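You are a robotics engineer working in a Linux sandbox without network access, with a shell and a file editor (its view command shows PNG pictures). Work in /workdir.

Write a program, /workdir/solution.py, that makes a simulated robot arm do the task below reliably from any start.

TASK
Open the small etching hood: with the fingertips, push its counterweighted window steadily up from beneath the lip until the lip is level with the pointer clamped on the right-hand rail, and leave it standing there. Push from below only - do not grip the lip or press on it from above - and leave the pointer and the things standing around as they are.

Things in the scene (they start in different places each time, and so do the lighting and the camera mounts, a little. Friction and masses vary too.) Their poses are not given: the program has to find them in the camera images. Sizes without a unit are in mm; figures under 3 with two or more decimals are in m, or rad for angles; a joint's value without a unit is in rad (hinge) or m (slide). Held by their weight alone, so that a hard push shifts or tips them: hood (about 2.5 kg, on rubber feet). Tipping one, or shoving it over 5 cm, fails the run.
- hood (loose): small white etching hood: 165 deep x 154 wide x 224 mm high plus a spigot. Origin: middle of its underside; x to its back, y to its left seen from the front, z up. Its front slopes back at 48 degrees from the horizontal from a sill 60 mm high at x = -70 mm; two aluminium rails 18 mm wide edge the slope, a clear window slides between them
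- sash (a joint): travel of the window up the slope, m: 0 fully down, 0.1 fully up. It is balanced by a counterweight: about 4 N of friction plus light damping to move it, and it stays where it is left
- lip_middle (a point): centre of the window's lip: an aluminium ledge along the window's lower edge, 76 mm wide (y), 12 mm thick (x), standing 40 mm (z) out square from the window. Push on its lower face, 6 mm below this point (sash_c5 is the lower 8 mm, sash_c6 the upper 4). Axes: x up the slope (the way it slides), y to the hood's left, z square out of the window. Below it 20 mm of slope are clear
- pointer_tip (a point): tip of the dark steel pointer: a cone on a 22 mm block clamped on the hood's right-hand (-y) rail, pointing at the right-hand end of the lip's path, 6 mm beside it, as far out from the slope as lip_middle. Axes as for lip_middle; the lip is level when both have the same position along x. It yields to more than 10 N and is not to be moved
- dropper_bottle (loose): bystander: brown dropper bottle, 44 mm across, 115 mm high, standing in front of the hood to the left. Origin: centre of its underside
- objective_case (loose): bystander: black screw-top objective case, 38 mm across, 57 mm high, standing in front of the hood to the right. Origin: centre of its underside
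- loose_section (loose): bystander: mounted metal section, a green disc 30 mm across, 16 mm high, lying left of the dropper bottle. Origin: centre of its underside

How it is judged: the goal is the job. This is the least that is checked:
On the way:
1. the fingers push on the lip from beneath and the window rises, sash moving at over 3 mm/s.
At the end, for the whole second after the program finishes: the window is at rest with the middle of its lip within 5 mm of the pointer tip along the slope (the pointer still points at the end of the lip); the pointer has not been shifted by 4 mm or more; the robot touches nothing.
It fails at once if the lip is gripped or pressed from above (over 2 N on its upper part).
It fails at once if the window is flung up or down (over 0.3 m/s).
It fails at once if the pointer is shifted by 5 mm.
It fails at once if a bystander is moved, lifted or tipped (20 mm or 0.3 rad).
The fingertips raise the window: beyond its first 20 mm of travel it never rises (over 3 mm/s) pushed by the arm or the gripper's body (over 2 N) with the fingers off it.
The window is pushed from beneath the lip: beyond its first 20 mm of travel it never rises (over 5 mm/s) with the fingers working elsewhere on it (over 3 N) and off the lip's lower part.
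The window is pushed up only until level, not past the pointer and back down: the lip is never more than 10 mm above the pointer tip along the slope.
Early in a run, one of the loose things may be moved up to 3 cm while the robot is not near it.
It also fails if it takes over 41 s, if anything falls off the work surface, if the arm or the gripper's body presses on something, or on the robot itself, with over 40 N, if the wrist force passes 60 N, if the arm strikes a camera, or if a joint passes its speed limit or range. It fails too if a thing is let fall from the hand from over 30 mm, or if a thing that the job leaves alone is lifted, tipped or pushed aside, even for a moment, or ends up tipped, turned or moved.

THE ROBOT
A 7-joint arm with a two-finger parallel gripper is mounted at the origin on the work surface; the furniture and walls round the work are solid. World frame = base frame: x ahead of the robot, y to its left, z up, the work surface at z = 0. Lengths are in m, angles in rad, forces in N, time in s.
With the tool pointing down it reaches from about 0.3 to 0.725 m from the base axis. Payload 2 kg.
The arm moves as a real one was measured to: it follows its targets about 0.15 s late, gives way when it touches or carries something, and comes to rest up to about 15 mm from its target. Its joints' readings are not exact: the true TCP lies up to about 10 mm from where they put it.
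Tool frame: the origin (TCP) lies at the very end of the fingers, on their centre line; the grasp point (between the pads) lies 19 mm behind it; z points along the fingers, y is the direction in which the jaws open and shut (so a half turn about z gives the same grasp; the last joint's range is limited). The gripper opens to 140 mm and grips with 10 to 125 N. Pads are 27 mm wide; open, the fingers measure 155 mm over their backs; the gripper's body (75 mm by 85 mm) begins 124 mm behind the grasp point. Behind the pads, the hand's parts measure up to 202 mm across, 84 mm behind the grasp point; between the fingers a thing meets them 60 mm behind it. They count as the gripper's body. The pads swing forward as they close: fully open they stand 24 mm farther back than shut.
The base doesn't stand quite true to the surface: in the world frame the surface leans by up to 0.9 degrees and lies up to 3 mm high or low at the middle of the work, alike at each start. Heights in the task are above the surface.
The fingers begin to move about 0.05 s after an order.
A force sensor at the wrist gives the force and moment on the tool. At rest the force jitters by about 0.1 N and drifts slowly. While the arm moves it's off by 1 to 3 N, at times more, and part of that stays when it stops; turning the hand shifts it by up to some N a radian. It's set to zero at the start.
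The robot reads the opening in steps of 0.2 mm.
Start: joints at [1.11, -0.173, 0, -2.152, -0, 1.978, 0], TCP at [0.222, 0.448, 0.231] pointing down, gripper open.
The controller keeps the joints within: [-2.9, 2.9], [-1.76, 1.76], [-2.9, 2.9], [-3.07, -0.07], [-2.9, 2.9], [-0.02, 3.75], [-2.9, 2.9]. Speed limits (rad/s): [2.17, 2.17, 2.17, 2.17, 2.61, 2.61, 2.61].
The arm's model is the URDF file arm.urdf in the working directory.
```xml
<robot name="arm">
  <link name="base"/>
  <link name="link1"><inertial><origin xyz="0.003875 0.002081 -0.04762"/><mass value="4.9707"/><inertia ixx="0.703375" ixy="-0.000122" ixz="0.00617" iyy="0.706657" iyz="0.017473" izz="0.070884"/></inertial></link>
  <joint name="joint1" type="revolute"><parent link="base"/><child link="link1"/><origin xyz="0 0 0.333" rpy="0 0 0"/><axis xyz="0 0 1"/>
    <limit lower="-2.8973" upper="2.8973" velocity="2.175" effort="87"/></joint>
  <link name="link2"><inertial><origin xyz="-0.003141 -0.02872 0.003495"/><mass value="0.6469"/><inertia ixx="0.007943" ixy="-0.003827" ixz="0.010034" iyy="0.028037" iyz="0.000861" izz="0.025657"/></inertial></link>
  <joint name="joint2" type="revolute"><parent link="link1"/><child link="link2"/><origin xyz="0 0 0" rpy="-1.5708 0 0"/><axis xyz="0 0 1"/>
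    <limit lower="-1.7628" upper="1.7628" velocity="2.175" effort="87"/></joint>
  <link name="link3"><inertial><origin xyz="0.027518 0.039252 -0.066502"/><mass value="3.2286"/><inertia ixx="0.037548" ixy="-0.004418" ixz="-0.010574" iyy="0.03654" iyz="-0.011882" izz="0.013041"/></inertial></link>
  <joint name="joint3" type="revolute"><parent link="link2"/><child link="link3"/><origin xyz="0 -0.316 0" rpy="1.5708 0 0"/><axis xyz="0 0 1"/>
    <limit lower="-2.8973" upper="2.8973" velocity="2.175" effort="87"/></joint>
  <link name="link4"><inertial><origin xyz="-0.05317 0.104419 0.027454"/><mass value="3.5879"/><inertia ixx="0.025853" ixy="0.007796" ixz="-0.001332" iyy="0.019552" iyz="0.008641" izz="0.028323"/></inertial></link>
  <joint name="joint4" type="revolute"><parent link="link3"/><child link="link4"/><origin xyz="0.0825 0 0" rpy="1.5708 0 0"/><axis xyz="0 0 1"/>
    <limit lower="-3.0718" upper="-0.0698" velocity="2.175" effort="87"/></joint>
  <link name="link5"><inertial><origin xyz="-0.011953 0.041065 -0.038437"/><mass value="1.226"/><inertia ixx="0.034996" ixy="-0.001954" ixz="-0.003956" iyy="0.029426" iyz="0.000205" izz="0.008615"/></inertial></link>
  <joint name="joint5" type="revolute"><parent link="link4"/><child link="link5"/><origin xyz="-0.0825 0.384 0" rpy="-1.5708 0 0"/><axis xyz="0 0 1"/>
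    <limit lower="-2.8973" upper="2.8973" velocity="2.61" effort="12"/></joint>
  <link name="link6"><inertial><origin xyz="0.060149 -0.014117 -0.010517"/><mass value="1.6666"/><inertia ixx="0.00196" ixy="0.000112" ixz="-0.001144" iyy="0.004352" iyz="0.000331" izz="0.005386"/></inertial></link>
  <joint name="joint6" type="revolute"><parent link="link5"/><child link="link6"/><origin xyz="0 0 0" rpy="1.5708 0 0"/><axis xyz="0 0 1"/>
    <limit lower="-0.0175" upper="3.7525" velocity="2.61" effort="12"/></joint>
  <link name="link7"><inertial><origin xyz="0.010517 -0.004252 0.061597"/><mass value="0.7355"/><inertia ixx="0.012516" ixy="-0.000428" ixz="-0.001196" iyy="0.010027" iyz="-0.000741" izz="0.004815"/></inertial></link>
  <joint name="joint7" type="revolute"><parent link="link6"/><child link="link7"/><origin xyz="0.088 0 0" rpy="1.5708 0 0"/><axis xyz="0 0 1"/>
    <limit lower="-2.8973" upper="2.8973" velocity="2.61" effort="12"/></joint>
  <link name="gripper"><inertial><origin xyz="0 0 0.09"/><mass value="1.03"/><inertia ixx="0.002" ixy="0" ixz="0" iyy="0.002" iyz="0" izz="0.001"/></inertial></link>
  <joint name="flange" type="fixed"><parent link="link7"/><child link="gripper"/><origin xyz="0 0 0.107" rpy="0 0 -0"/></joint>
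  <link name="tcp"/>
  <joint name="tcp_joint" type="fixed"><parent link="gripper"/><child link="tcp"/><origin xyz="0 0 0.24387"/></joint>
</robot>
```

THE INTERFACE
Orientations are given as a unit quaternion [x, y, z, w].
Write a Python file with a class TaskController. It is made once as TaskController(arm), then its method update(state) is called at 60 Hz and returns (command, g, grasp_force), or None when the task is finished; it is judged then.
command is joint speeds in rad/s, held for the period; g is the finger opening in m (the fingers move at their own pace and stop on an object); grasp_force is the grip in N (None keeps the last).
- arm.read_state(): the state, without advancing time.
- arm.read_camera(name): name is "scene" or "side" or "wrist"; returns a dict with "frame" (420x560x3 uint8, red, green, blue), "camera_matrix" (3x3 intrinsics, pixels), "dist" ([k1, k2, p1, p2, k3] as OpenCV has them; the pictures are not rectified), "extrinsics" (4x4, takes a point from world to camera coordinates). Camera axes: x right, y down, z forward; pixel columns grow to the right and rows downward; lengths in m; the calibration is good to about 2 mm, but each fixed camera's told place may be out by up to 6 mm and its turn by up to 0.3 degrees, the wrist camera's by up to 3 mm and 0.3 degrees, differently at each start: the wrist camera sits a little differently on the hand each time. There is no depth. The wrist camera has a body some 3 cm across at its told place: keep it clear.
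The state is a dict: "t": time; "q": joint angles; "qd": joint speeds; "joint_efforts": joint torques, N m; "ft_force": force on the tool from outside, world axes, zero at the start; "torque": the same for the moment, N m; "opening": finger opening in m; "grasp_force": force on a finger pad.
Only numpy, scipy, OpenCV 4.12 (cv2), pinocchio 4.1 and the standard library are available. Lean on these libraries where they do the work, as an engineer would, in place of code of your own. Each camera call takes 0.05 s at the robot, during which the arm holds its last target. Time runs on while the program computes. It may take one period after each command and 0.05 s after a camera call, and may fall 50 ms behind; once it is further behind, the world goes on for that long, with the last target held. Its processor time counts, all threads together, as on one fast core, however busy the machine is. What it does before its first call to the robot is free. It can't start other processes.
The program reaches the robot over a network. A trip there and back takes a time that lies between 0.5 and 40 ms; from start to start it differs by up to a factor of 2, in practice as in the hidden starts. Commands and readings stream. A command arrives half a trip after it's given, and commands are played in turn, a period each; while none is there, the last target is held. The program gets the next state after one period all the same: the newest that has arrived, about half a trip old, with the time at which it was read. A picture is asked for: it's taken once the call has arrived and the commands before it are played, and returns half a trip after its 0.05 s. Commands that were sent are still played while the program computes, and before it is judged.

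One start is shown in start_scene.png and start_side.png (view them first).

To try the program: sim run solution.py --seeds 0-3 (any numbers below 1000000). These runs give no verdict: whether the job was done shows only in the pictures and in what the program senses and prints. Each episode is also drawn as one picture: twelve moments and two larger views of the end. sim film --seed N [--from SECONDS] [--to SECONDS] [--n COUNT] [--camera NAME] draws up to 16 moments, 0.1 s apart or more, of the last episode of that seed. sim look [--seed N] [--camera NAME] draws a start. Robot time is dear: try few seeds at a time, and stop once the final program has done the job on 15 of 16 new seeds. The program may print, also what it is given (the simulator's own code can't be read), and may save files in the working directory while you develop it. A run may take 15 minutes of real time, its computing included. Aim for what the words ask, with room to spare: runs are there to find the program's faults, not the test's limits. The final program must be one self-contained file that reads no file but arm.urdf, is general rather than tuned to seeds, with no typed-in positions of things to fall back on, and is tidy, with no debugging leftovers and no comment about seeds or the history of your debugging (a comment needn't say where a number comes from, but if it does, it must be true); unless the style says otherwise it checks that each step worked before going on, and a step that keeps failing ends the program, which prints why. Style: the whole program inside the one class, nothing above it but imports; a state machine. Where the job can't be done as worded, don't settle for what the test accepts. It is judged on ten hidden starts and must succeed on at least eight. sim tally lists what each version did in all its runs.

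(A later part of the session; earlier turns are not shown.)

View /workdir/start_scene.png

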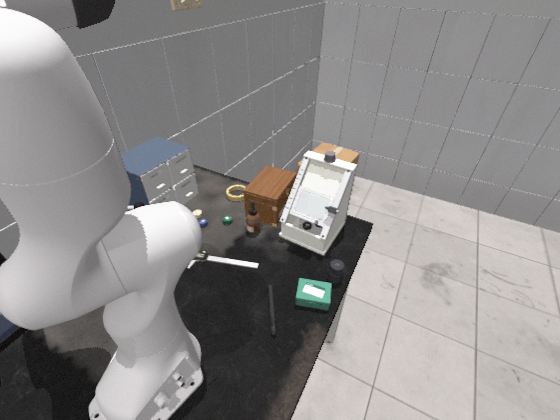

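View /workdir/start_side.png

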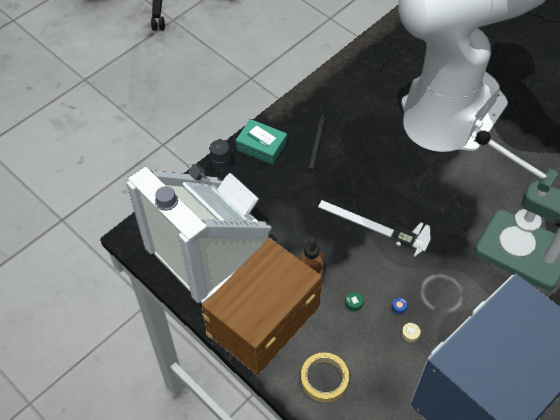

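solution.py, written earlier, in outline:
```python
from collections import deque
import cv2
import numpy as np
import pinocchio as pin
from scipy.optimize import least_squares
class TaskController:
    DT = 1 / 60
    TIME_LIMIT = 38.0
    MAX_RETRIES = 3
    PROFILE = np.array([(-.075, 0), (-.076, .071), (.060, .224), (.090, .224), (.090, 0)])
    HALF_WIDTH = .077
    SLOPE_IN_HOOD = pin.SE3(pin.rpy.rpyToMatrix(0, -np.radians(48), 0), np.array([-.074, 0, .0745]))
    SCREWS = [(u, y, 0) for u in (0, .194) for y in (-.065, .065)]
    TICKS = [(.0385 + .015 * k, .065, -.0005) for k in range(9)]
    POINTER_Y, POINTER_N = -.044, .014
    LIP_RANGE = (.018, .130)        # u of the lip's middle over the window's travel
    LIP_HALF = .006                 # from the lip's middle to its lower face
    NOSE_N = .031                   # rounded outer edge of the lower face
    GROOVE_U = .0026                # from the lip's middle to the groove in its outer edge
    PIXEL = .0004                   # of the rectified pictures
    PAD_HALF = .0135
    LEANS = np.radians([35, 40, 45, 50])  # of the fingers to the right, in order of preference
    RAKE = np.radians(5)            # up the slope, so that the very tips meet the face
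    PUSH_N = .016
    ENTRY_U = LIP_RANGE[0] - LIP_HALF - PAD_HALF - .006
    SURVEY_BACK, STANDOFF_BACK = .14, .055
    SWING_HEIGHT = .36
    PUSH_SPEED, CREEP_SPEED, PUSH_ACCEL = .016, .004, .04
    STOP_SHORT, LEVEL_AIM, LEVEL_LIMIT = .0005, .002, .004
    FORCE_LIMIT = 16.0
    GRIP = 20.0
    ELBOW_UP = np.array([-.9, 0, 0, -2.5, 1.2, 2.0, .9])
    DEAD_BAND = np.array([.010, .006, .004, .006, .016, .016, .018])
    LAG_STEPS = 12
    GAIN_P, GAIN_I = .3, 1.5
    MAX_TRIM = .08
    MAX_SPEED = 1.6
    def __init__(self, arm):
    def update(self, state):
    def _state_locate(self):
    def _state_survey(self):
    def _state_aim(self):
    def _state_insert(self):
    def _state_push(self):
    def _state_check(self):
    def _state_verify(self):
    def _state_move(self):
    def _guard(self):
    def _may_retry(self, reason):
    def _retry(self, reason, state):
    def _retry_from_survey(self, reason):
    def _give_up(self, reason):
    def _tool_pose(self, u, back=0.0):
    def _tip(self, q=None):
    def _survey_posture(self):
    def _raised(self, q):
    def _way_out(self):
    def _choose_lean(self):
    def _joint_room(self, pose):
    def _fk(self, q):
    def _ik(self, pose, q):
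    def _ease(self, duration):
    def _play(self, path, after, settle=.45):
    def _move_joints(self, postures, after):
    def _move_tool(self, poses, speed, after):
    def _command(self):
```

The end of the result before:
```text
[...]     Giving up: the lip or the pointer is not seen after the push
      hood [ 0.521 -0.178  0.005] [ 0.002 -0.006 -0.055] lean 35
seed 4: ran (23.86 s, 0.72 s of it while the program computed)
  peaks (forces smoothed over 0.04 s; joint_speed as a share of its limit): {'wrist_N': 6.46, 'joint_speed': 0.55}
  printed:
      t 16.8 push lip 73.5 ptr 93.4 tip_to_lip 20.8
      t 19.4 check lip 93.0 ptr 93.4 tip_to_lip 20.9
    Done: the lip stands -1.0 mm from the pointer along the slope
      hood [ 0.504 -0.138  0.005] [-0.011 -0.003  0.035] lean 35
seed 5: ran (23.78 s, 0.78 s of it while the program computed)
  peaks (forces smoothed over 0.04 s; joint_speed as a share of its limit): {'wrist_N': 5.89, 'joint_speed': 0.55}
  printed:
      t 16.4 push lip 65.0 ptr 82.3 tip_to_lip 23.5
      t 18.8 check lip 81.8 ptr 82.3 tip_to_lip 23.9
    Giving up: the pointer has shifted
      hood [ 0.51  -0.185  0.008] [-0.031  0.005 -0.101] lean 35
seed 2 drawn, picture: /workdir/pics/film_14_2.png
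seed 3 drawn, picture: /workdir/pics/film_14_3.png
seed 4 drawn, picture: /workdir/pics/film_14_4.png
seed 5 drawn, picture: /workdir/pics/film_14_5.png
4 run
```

```bash
cd /workdir; cat > dev/f.py <<'E'
import sys,pickle;sys.path.insert(0,'.')
from solution import *
np.set_printoptions(precision=1,suppress=True,linewidth=250)
class A:
    def read_camera(s,n): return s.d
a=A();c=TaskController(a);rows=[]
for r in map(int,sys.argv[1:]):
    sh,log=pickle.load(open('data/run_%03d.pkl'%r,'rb'));ims={};print('run',r)
    for s in sh:
        if s['name']!='wrist':continue
        a.d=s['shot'];c.slope=pin.SE3(s['slope']);v=c._look('');f=c._register(v)
        if f is None: print(s['state'],'no reg',c.good);continue
        p=c._find_pointer(v,f);h=f*c.SLOPE_IN_HOOD.inverse();l=c._find_lip(v,f,p) if p and s['state'] in('check','verify') else None
        print('  ',s['state'],c.good,h.translation*1e3,pin.rpy.matrixToRpy(h.rotation)*1e3,p and round(p*1e3,1),l and (round(l*1e3,1),c.depth))
        ims.setdefault(s['state'],cv2.resize(s['shot']['frame'][20:290,220:420],None,fx=1.8,fy=1.8,interpolation=cv2.INTER_CUBIC))
    rows.append(np.hstack([ims[k] for k in('survey','aim','insert','check','verify')]))
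cv2.imwrite('pics/z.png',np.vstack(rows)[...,::-1])
E
python3 dev/f.py 1 2 3 4
```

View /workdir/pics/z.png

```text
run 1
   survey (13, 4) [ 508.9 -181.7    2.3] [ -6.1   3.8 -87.2] 84.1 None
   aim (12, 3) [ 507.7 -186.4    7.1] [ -35.1    6.8 -104.1] 82.3 None
   insert (11, 2) [ 510.2 -185.4    7.6] [ -31.2    4.8 -100.9] 82.3 None
   push (11, 2) [ 512.7 -183.4    6.2] [ -10.3  -10.  -100.4] 85.6 None
   check (11, 2) [ 512.4 -184.1    6.3] [ -11.8  -11.2 -103.3] None None
   verify (12, 3) [ 510.7 -183.7    4.6] [ -10.9   -4.8 -100.5] 85.4 (np.float64(81.0), np.float32(78.46582))
   finished (12, 3) [ 510.8 -183.6    4.6] [-10.2  -4.2 -99.6] 85.3 None
run 2
   survey (11, 2) [ 517.8 -177.5    1.5] [  0.8  -0.7 -51.1] 49.7 None
   aim (12, 3) [ 519.9 -177.3    4. ] [  0.6  -5.5 -56.1] 50.2 None
   insert (11, 2) [ 520.9 -177.6    5.1] [  1.6  -5.6 -55. ] 50.3 None
   push (12, 3) [ 522.1 -177.2    5.1] [  5.  -11.2 -54.6] 50.5 None
   check (10, 2) [ 521.2 -178.     5.4] [  2.4  -6.6 -56. ] None None
   verify (13, 4) [ 519.3 -178.7    4.2] [ -3.4  -5.3 -60.8] None None
   verify (13, 4) [ 519.4 -178.7    4.2] [ -3.4  -6.2 -60.9] None None
   verify (13, 4) [ 519.4 -178.8    4.2] [ -3.6  -5.5 -61.1] None None
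   verify (13, 4) [ 519.2 -178.9    4.2] [ -4.   -5.1 -60.7] None None
   finished (13, 4) [ 519.3 -178.8    4.2] [ -4.3  -4.8 -61.1] None None
run 3
   survey (13, 4) [ 500.4 -138.3    1.4] [-9.2 -0.9 32.3] 93.7 None
   aim (12, 3) [ 503.1 -137.6    3.3] [-9.7 -4.9 33.7] 93.4 None
   insert (11, 2) [ 503.9 -138.2    4.9] [-11.4  -3.1  34.7] 93.0 None
   push (11, 2) [ 504.3 -139.7    5. ] [-10.3  -6.9  33.5] 93.9 None
   check (9, 2) [ 504.5 -140.4    5. ] [-11.8  -9.   32.5] 93.9 (np.float64(93.1), np.float32(78.99219))
   verify (10, 2) [ 503.  -140.3    3.4] [-11.2  -6.   33.7] 93.2 (np.float64(92.4), np.float32(68.15625))
   finished (10, 2) [ 503.  -140.4    3.5] [-11.5  -6.3  33.2] 93.2 None
run 4
   survey (12, 3) [ 499.1 -140.6    0.8] [ -11.7  -10.9 -177.3] 73.1 None
   aim (12, 3) [ 500.6 -140.4    3.2] [ -16.3    0.1 -158.8] 70.5 None
   insert (11, 2) [ 502.4 -140.3    4.1] [ -13.8   -1.9 -154.5] 70.5 None
   push (10, 2) [ 503.2 -140.2    4.1] [  -6.2  -11.1 -161.4] 72.4 None
   check (11, 2) [ 503.3 -139.9    3.6] [  -2.7   -8.3 -155. ] None None
   verify (12, 3) [ 501.6 -140.     2. ] [  -3.6   -4.6 -154.8] None None
   verify (12, 3) [ 501.6 -140.2    1.9] [  -6.2   -4.2 -156.9] None None
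   verify (12, 3) [ 502.  -140.     1.9] [  -3.5   -6.1 -154.8] None None
   verify (12, 3) [ 502.1 -139.9    1.9] [  -2.5   -6.1 -152.1] None None
   finished (12, 3) [ 502.1 -139.9    1.8] [  -4.4   -6.1 -153.8] None None
```

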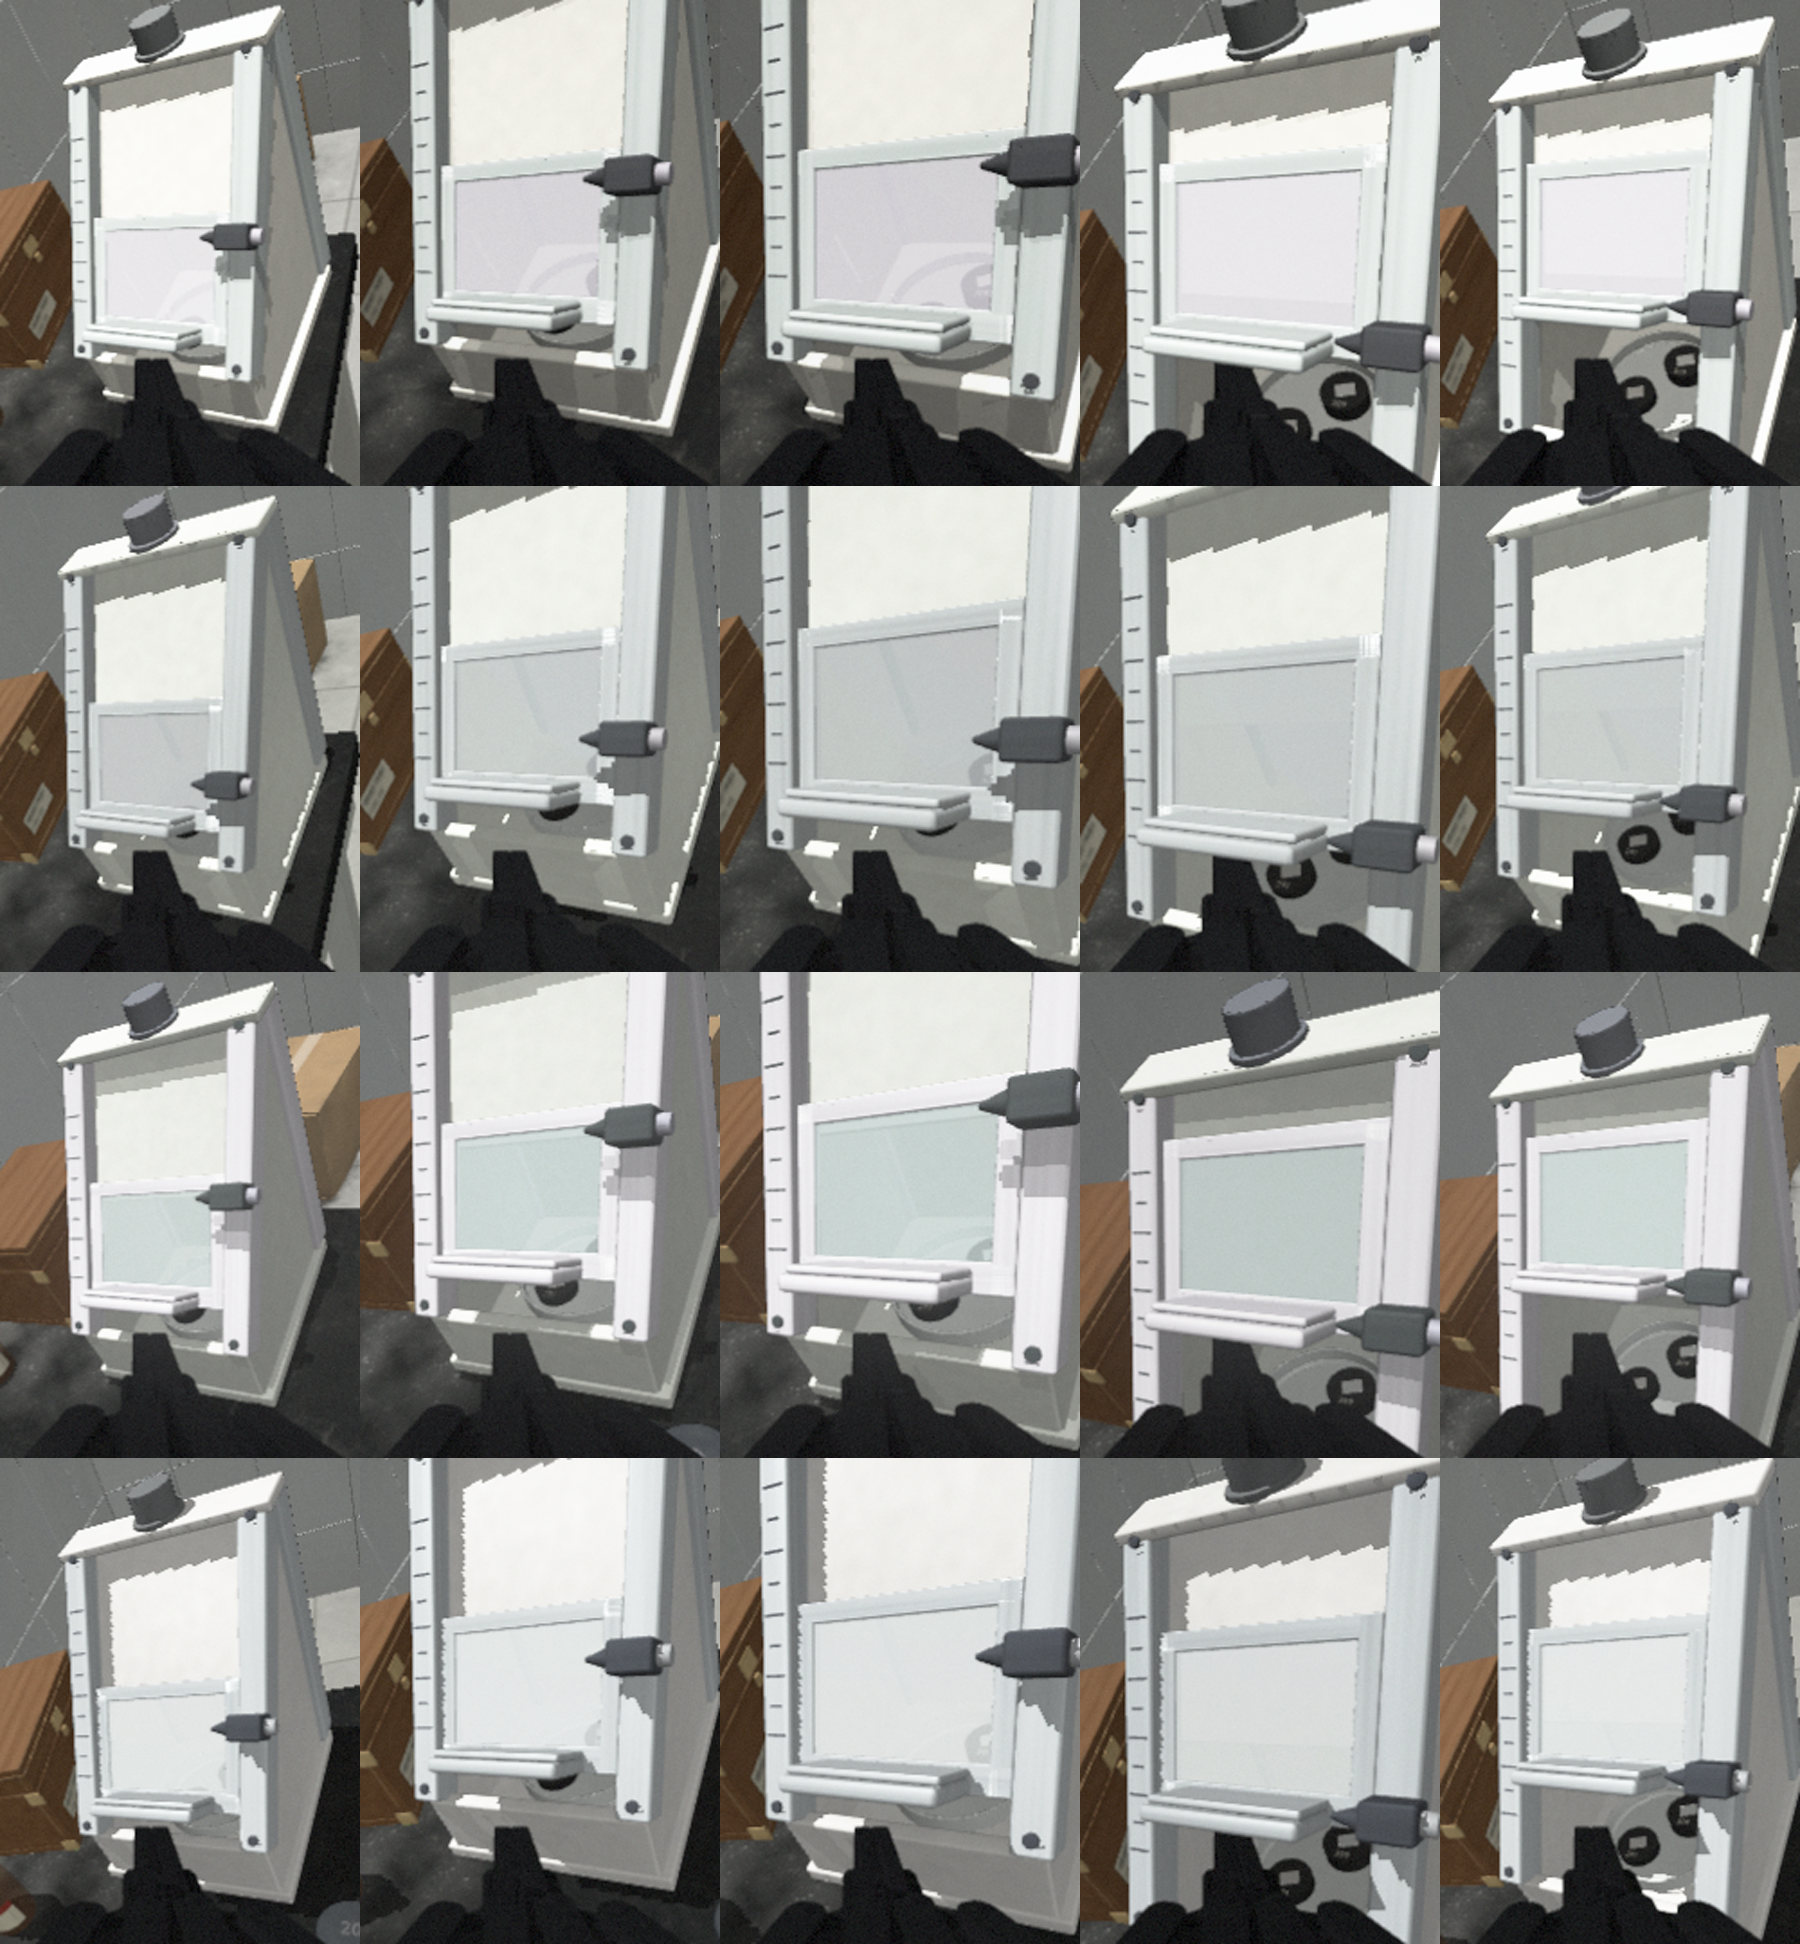

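```bash
cd /workdir; cat > dev/ba2.py <<'E'
import sys,pickle;sys.path.insert(0,'.')
from solution import *
np.set_printoptions(precision=2,suppress=True,linewidth=250)
class A:
    def read_camera(s,n): return s.d
a=A();c=TaskController(a);O=[]
marks=[(p,c.screw_template) for p in c.SCREWS]+[(p,c.tick_templates[k%2]) for k,p in enumerate(c.TICKS)]
for r in range(5):
    sh,log=pickle.load(open('data/run_%03d.pkl'%r,'rb'));seen=set()
    for s in sh:
        if s['name']!='wrist' or s['state'] in seen or s['state']=='finished':continue
        seen.add(s['state']);a.d=s['shot'];c.slope=pin.SE3(s['slope']);v=c._look('');f=c._register(v)
        m=[c._match(v,f,t,p,.004,.004) for p,t in marks]
        O.append((r,s['state'],v,f,m))
        print(r,s['state'][:5],' '.join('   --- --- ' if x is None else '%5.1f %4.1f|'%tuple((x-p)[:2]*1e3) for x,(p,_) in zip(m,marks)))
    print(s['shot']['camera_matrix'].ravel()[[0,2,5]],s['shot']['dist'])
ims=[np.hstack([c._rectify(v,f,p,20,24) for p,_ in marks[:6]]) for r,st,v,f,m in O]
im=np.hstack([np.vstack(ims[:15]),np.vstack(ims[15:30])]);cv2.imwrite('pics/z.png',cv2.resize(im,None,fx=2.6,fy=2.6))
E
python3 dev/ba2.py
```

View /workdir/pics/z.png

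```text
0 surve  -1.2  1.2|  -0.4  0.8|   0.0  0.0|   0.0  0.4|  -0.4  0.0|  -0.4  0.0|   0.0 -0.8|   0.0 -0.4|   0.0 -0.4|   0.0 -0.8|   0.0 -0.8|   0.4  0.4|   0.0  0.4|
0 aim   0.0  0.0|  -0.4  0.8|    --- ---    0.0  0.4|   0.0 -0.4|   0.0 -0.4|   0.0 -0.4|   0.0  0.0|   0.0 -0.4|   0.0 -0.4|   0.4 -0.8|   0.4  0.4|   0.0  0.4|
0 inser   0.0  0.0|   0.0  0.8|    --- ---     --- ---    0.0 -0.4|   0.0  0.0|   0.0  0.0|   0.0  0.0|   0.0 -0.4|   0.0  0.0|   0.0  0.4|   0.0 -0.4|   0.0  0.4|
0 push    --- ---     --- ---    0.0  0.0|  -0.4  0.4|  -0.4  0.0|   0.0  0.0|    --- ---    0.0  0.0|   0.0  0.0|   0.0  0.0|   0.0 -0.4|   0.0 -0.4|   0.4  0.4|
0 check    --- ---     --- ---    0.0  0.0|  -0.4  0.4|    --- ---    0.0  0.4|   0.0  0.0|   0.0  0.0|   0.0  0.0|   0.0  0.4|   0.0  0.0|   0.0  0.0|   0.4 -0.4|
0 verif    --- ---     --- ---    0.0  0.0|   0.0  0.4|  -0.4 -0.4|   0.0  0.0|   0.0  0.0|   0.0  0.4|   0.0  0.4|   0.0  0.0|   0.0 -0.4|   0.0  0.0|   0.0 -0.8|
[779.77 271.71 210.7 ] [0.13 0.   0.   0.   0.  ]
1 surve   0.0  0.0|   0.0  0.8|   0.0  0.0|   0.4  0.4|  -0.4 -0.4|  -0.4  0.4|   0.0 -0.4|   0.0 -0.4|   0.0 -0.4|   0.0  0.4|   0.0  0.0|   0.0  0.4|   0.0 -0.4|
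1 aim   0.0  0.0|   0.4  0.8|    --- ---    0.4  0.0|   0.0  0.0|   0.0  0.0|   0.0  0.0|   0.0  0.0|   0.0 -0.4|  -0.4 -0.4|   0.0  0.0|   0.0  0.0|   0.0 -0.4|
1 inser   0.0  0.0|   0.4  0.4|    --- ---     --- ---    0.0 -0.4|   0.0  0.0|  -0.4 -0.4|  -0.4  0.0|   0.0  0.0|   0.0  0.0|   0.0  0.0|   0.0  0.0|   0.0 -0.4|
1 push    --- ---     --- ---    0.0  0.0|   0.0  0.4|   0.0 -0.4|   0.0  0.4|   0.0  0.0|   0.0  0.0|   0.0 -0.4|   0.0  0.4|   0.0  0.0|   0.0  0.0|   0.0  0.0|
1 check    --- ---     --- ---    0.0  0.0|   0.0  0.4|   0.0 -0.4|   0.0  0.0|   0.0  0.4|   0.0  0.0|   0.0 -0.4|   0.0  0.0|   0.0  0.4|   0.0  0.4|   0.0 -0.4|
1 verif    --- ---    0.4  0.8|   0.0  0.0|   0.0  0.8|   0.0 -0.4|   0.0  0.0|   0.0  0.0|   0.0  0.0|   0.0 -0.4|   0.0  0.4|   0.0  0.0|   0.0  0.0|   0.0  0.0|
[779.77 271.71 210.7 ] [0.13 0.   0.   0.   0.  ]
2 surve  -1.2  1.2|  -0.4  0.8|   0.0  0.4|   0.4  0.4|  -0.4  0.0|   0.0  0.4|   0.0  0.0|   0.0 -0.4|   0.0 -0.4|   0.0  0.4|   0.0 -0.4|   0.0 -0.4|   0.0 -0.8|
2 aim   0.0  0.4|   0.0  0.8|    --- ---    0.0  0.4|  -0.4 -0.4|   0.0  0.0|   0.0  0.0|   0.0  0.0|   0.0  0.0|   0.0 -0.4|   0.0  0.0|   0.0  0.4|   0.0  0.0|
2 inser   0.0  0.0|   0.4  0.4|    --- ---     --- ---    0.0  0.0|   0.0  0.0|   0.0 -0.4|   0.0  0.0|   0.0  0.4|   0.0  0.0|   0.0  0.0|   0.0  0.0|   0.0  0.0|
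2 push   0.0  0.0|   0.0  0.8|    --- ---    0.4  0.4|   0.0  0.0|   0.0  0.0|   0.0  0.0|   0.0  0.0|   0.0 -0.4|   0.0  0.4|   0.0 -0.4|   0.0  0.0|   0.0  0.0|
2 check    --- ---    0.0  0.4|    --- ---    0.4  0.4|    --- ---    0.0  0.0|   0.0 -0.4|   0.0  0.0|   0.0  0.0|   0.0  0.0|   0.0  0.0|   0.0  0.0|   0.0 -0.4|
2 verif   0.0  0.0|   0.0  0.4|   0.0  0.0|   0.0  0.4|  -0.4  0.0|   0.0  0.0|   0.0 -0.4|   0.0  0.0|   0.0 -0.4|   0.0  0.0|   0.0  0.0|   0.0  0.0|   0.0 -0.4|
[779.77 271.71 210.7 ] [0.13 0.   0.   0.   0.  ]
3 surve   0.0  0.0|   0.0  0.8|   0.0  0.0|   0.4  0.4|   0.0 -0.4|   0.0  0.4|  -0.4 -0.4|  -0.4  0.0|   0.0  0.0|   0.0  0.0|   0.0 -0.4|   0.0  0.0|   0.0 -0.4|
3 aim   0.0  0.0|   0.0  0.4|    --- ---    0.8  0.4|  -0.4  0.0|   0.0  0.0|   0.0  0.0|   0.0  0.4|   0.0  0.0|   0.0  0.0|   0.0 -0.4|   0.0  0.4|   0.0  0.0|
3 inser   0.4  0.0|   0.0  0.4|    --- ---     --- ---   -0.4 -0.4|  -0.4  0.0|   0.0 -0.4|   0.0  0.0|   0.0 -0.4|   0.0  0.0|   0.0  0.0|   0.0  0.0|   0.0  0.0|
3 push    --- ---     --- ---    0.0  0.0|   0.4  0.4|   0.0  0.0|   0.0  0.0|   0.0  0.0|   0.0  0.0|   0.0  0.0|   0.0  0.0|   0.0 -0.4|   0.0  0.0|   0.0  0.0|
3 check    --- ---     --- ---    0.0  0.0|   0.0  0.0|    --- ---    0.0  0.4|   0.0  0.0|    --- ---    0.0  0.0|   0.0  0.0|   0.0 -0.4|   0.0  0.0|   0.0  0.0|
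3 verif    --- ---     --- ---    0.0  0.0|   0.0  0.4|   0.0  0.4|   0.0  0.0|   0.0  0.0|    --- ---    0.0  0.0|   0.0  0.4|   0.0  0.0|   0.0  0.0|   0.0 -0.4|
[779.77 271.71 210.7 ] [0.13 0.   0.   0.   0.  ]
4 surve   2.4 -1.6|   0.0  0.4|  -0.4 -0.4|   0.0  0.4|   0.0  0.0|   0.4  0.0|   0.4 -0.4|   0.0  0.0|   0.0 -0.4|   0.0  0.0|   0.0  0.0|   0.0  0.4|   0.0  0.4|
4 aim   0.0  0.0|   0.4  0.4|    --- ---    0.4  0.0|   0.0 -0.4|   0.0  0.4|   0.0  0.4|   0.0  0.0|   0.0 -0.4|   0.0  0.0|   0.0  0.0|   0.0  0.0|   0.0 -0.4|
4 inser   0.0  0.0|   0.4  0.4|    --- ---     --- ---    0.0  0.0|   0.0  0.0|   0.0  0.4|   0.0  0.0|   0.0  0.0|   0.0  0.4|   0.0  0.0|   0.0  0.0|   0.4  0.0|
4 push    --- ---    0.4  0.0|    --- ---    0.0  0.4|    --- ---    0.0  0.0|   0.0 -0.4|   0.0  0.0|   0.0  0.0|   0.0  0.0|   0.0  0.0|   0.0  0.4|   0.0  0.4|
4 check    --- ---     --- ---    0.0  0.0|   0.0  0.4|   0.0  0.0|   0.0  0.0|   0.0  0.0|   0.0  0.0|   0.0 -0.4|   0.0  0.0|   0.0  0.0|   0.0  0.0|   0.0  0.0|
4 verif    --- ---    0.0  0.4|   0.0  0.0|   0.0  0.4|   0.0 -0.4|   0.0 -0.4|   0.0  0.0|   0.0  0.0|   0.0  0.0|   0.0  0.0|   0.0  0.0|   0.0  0.0|   0.0  0.0|
[779.77 271.71 210.7 ] [0.13 0.   0.   0.   0.  ]
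[ WARN:0@1.180] global loadsave.cpp:1063 imwrite_ Unsupported depth image for selected encoder is fallbacked to CV_8U.
```

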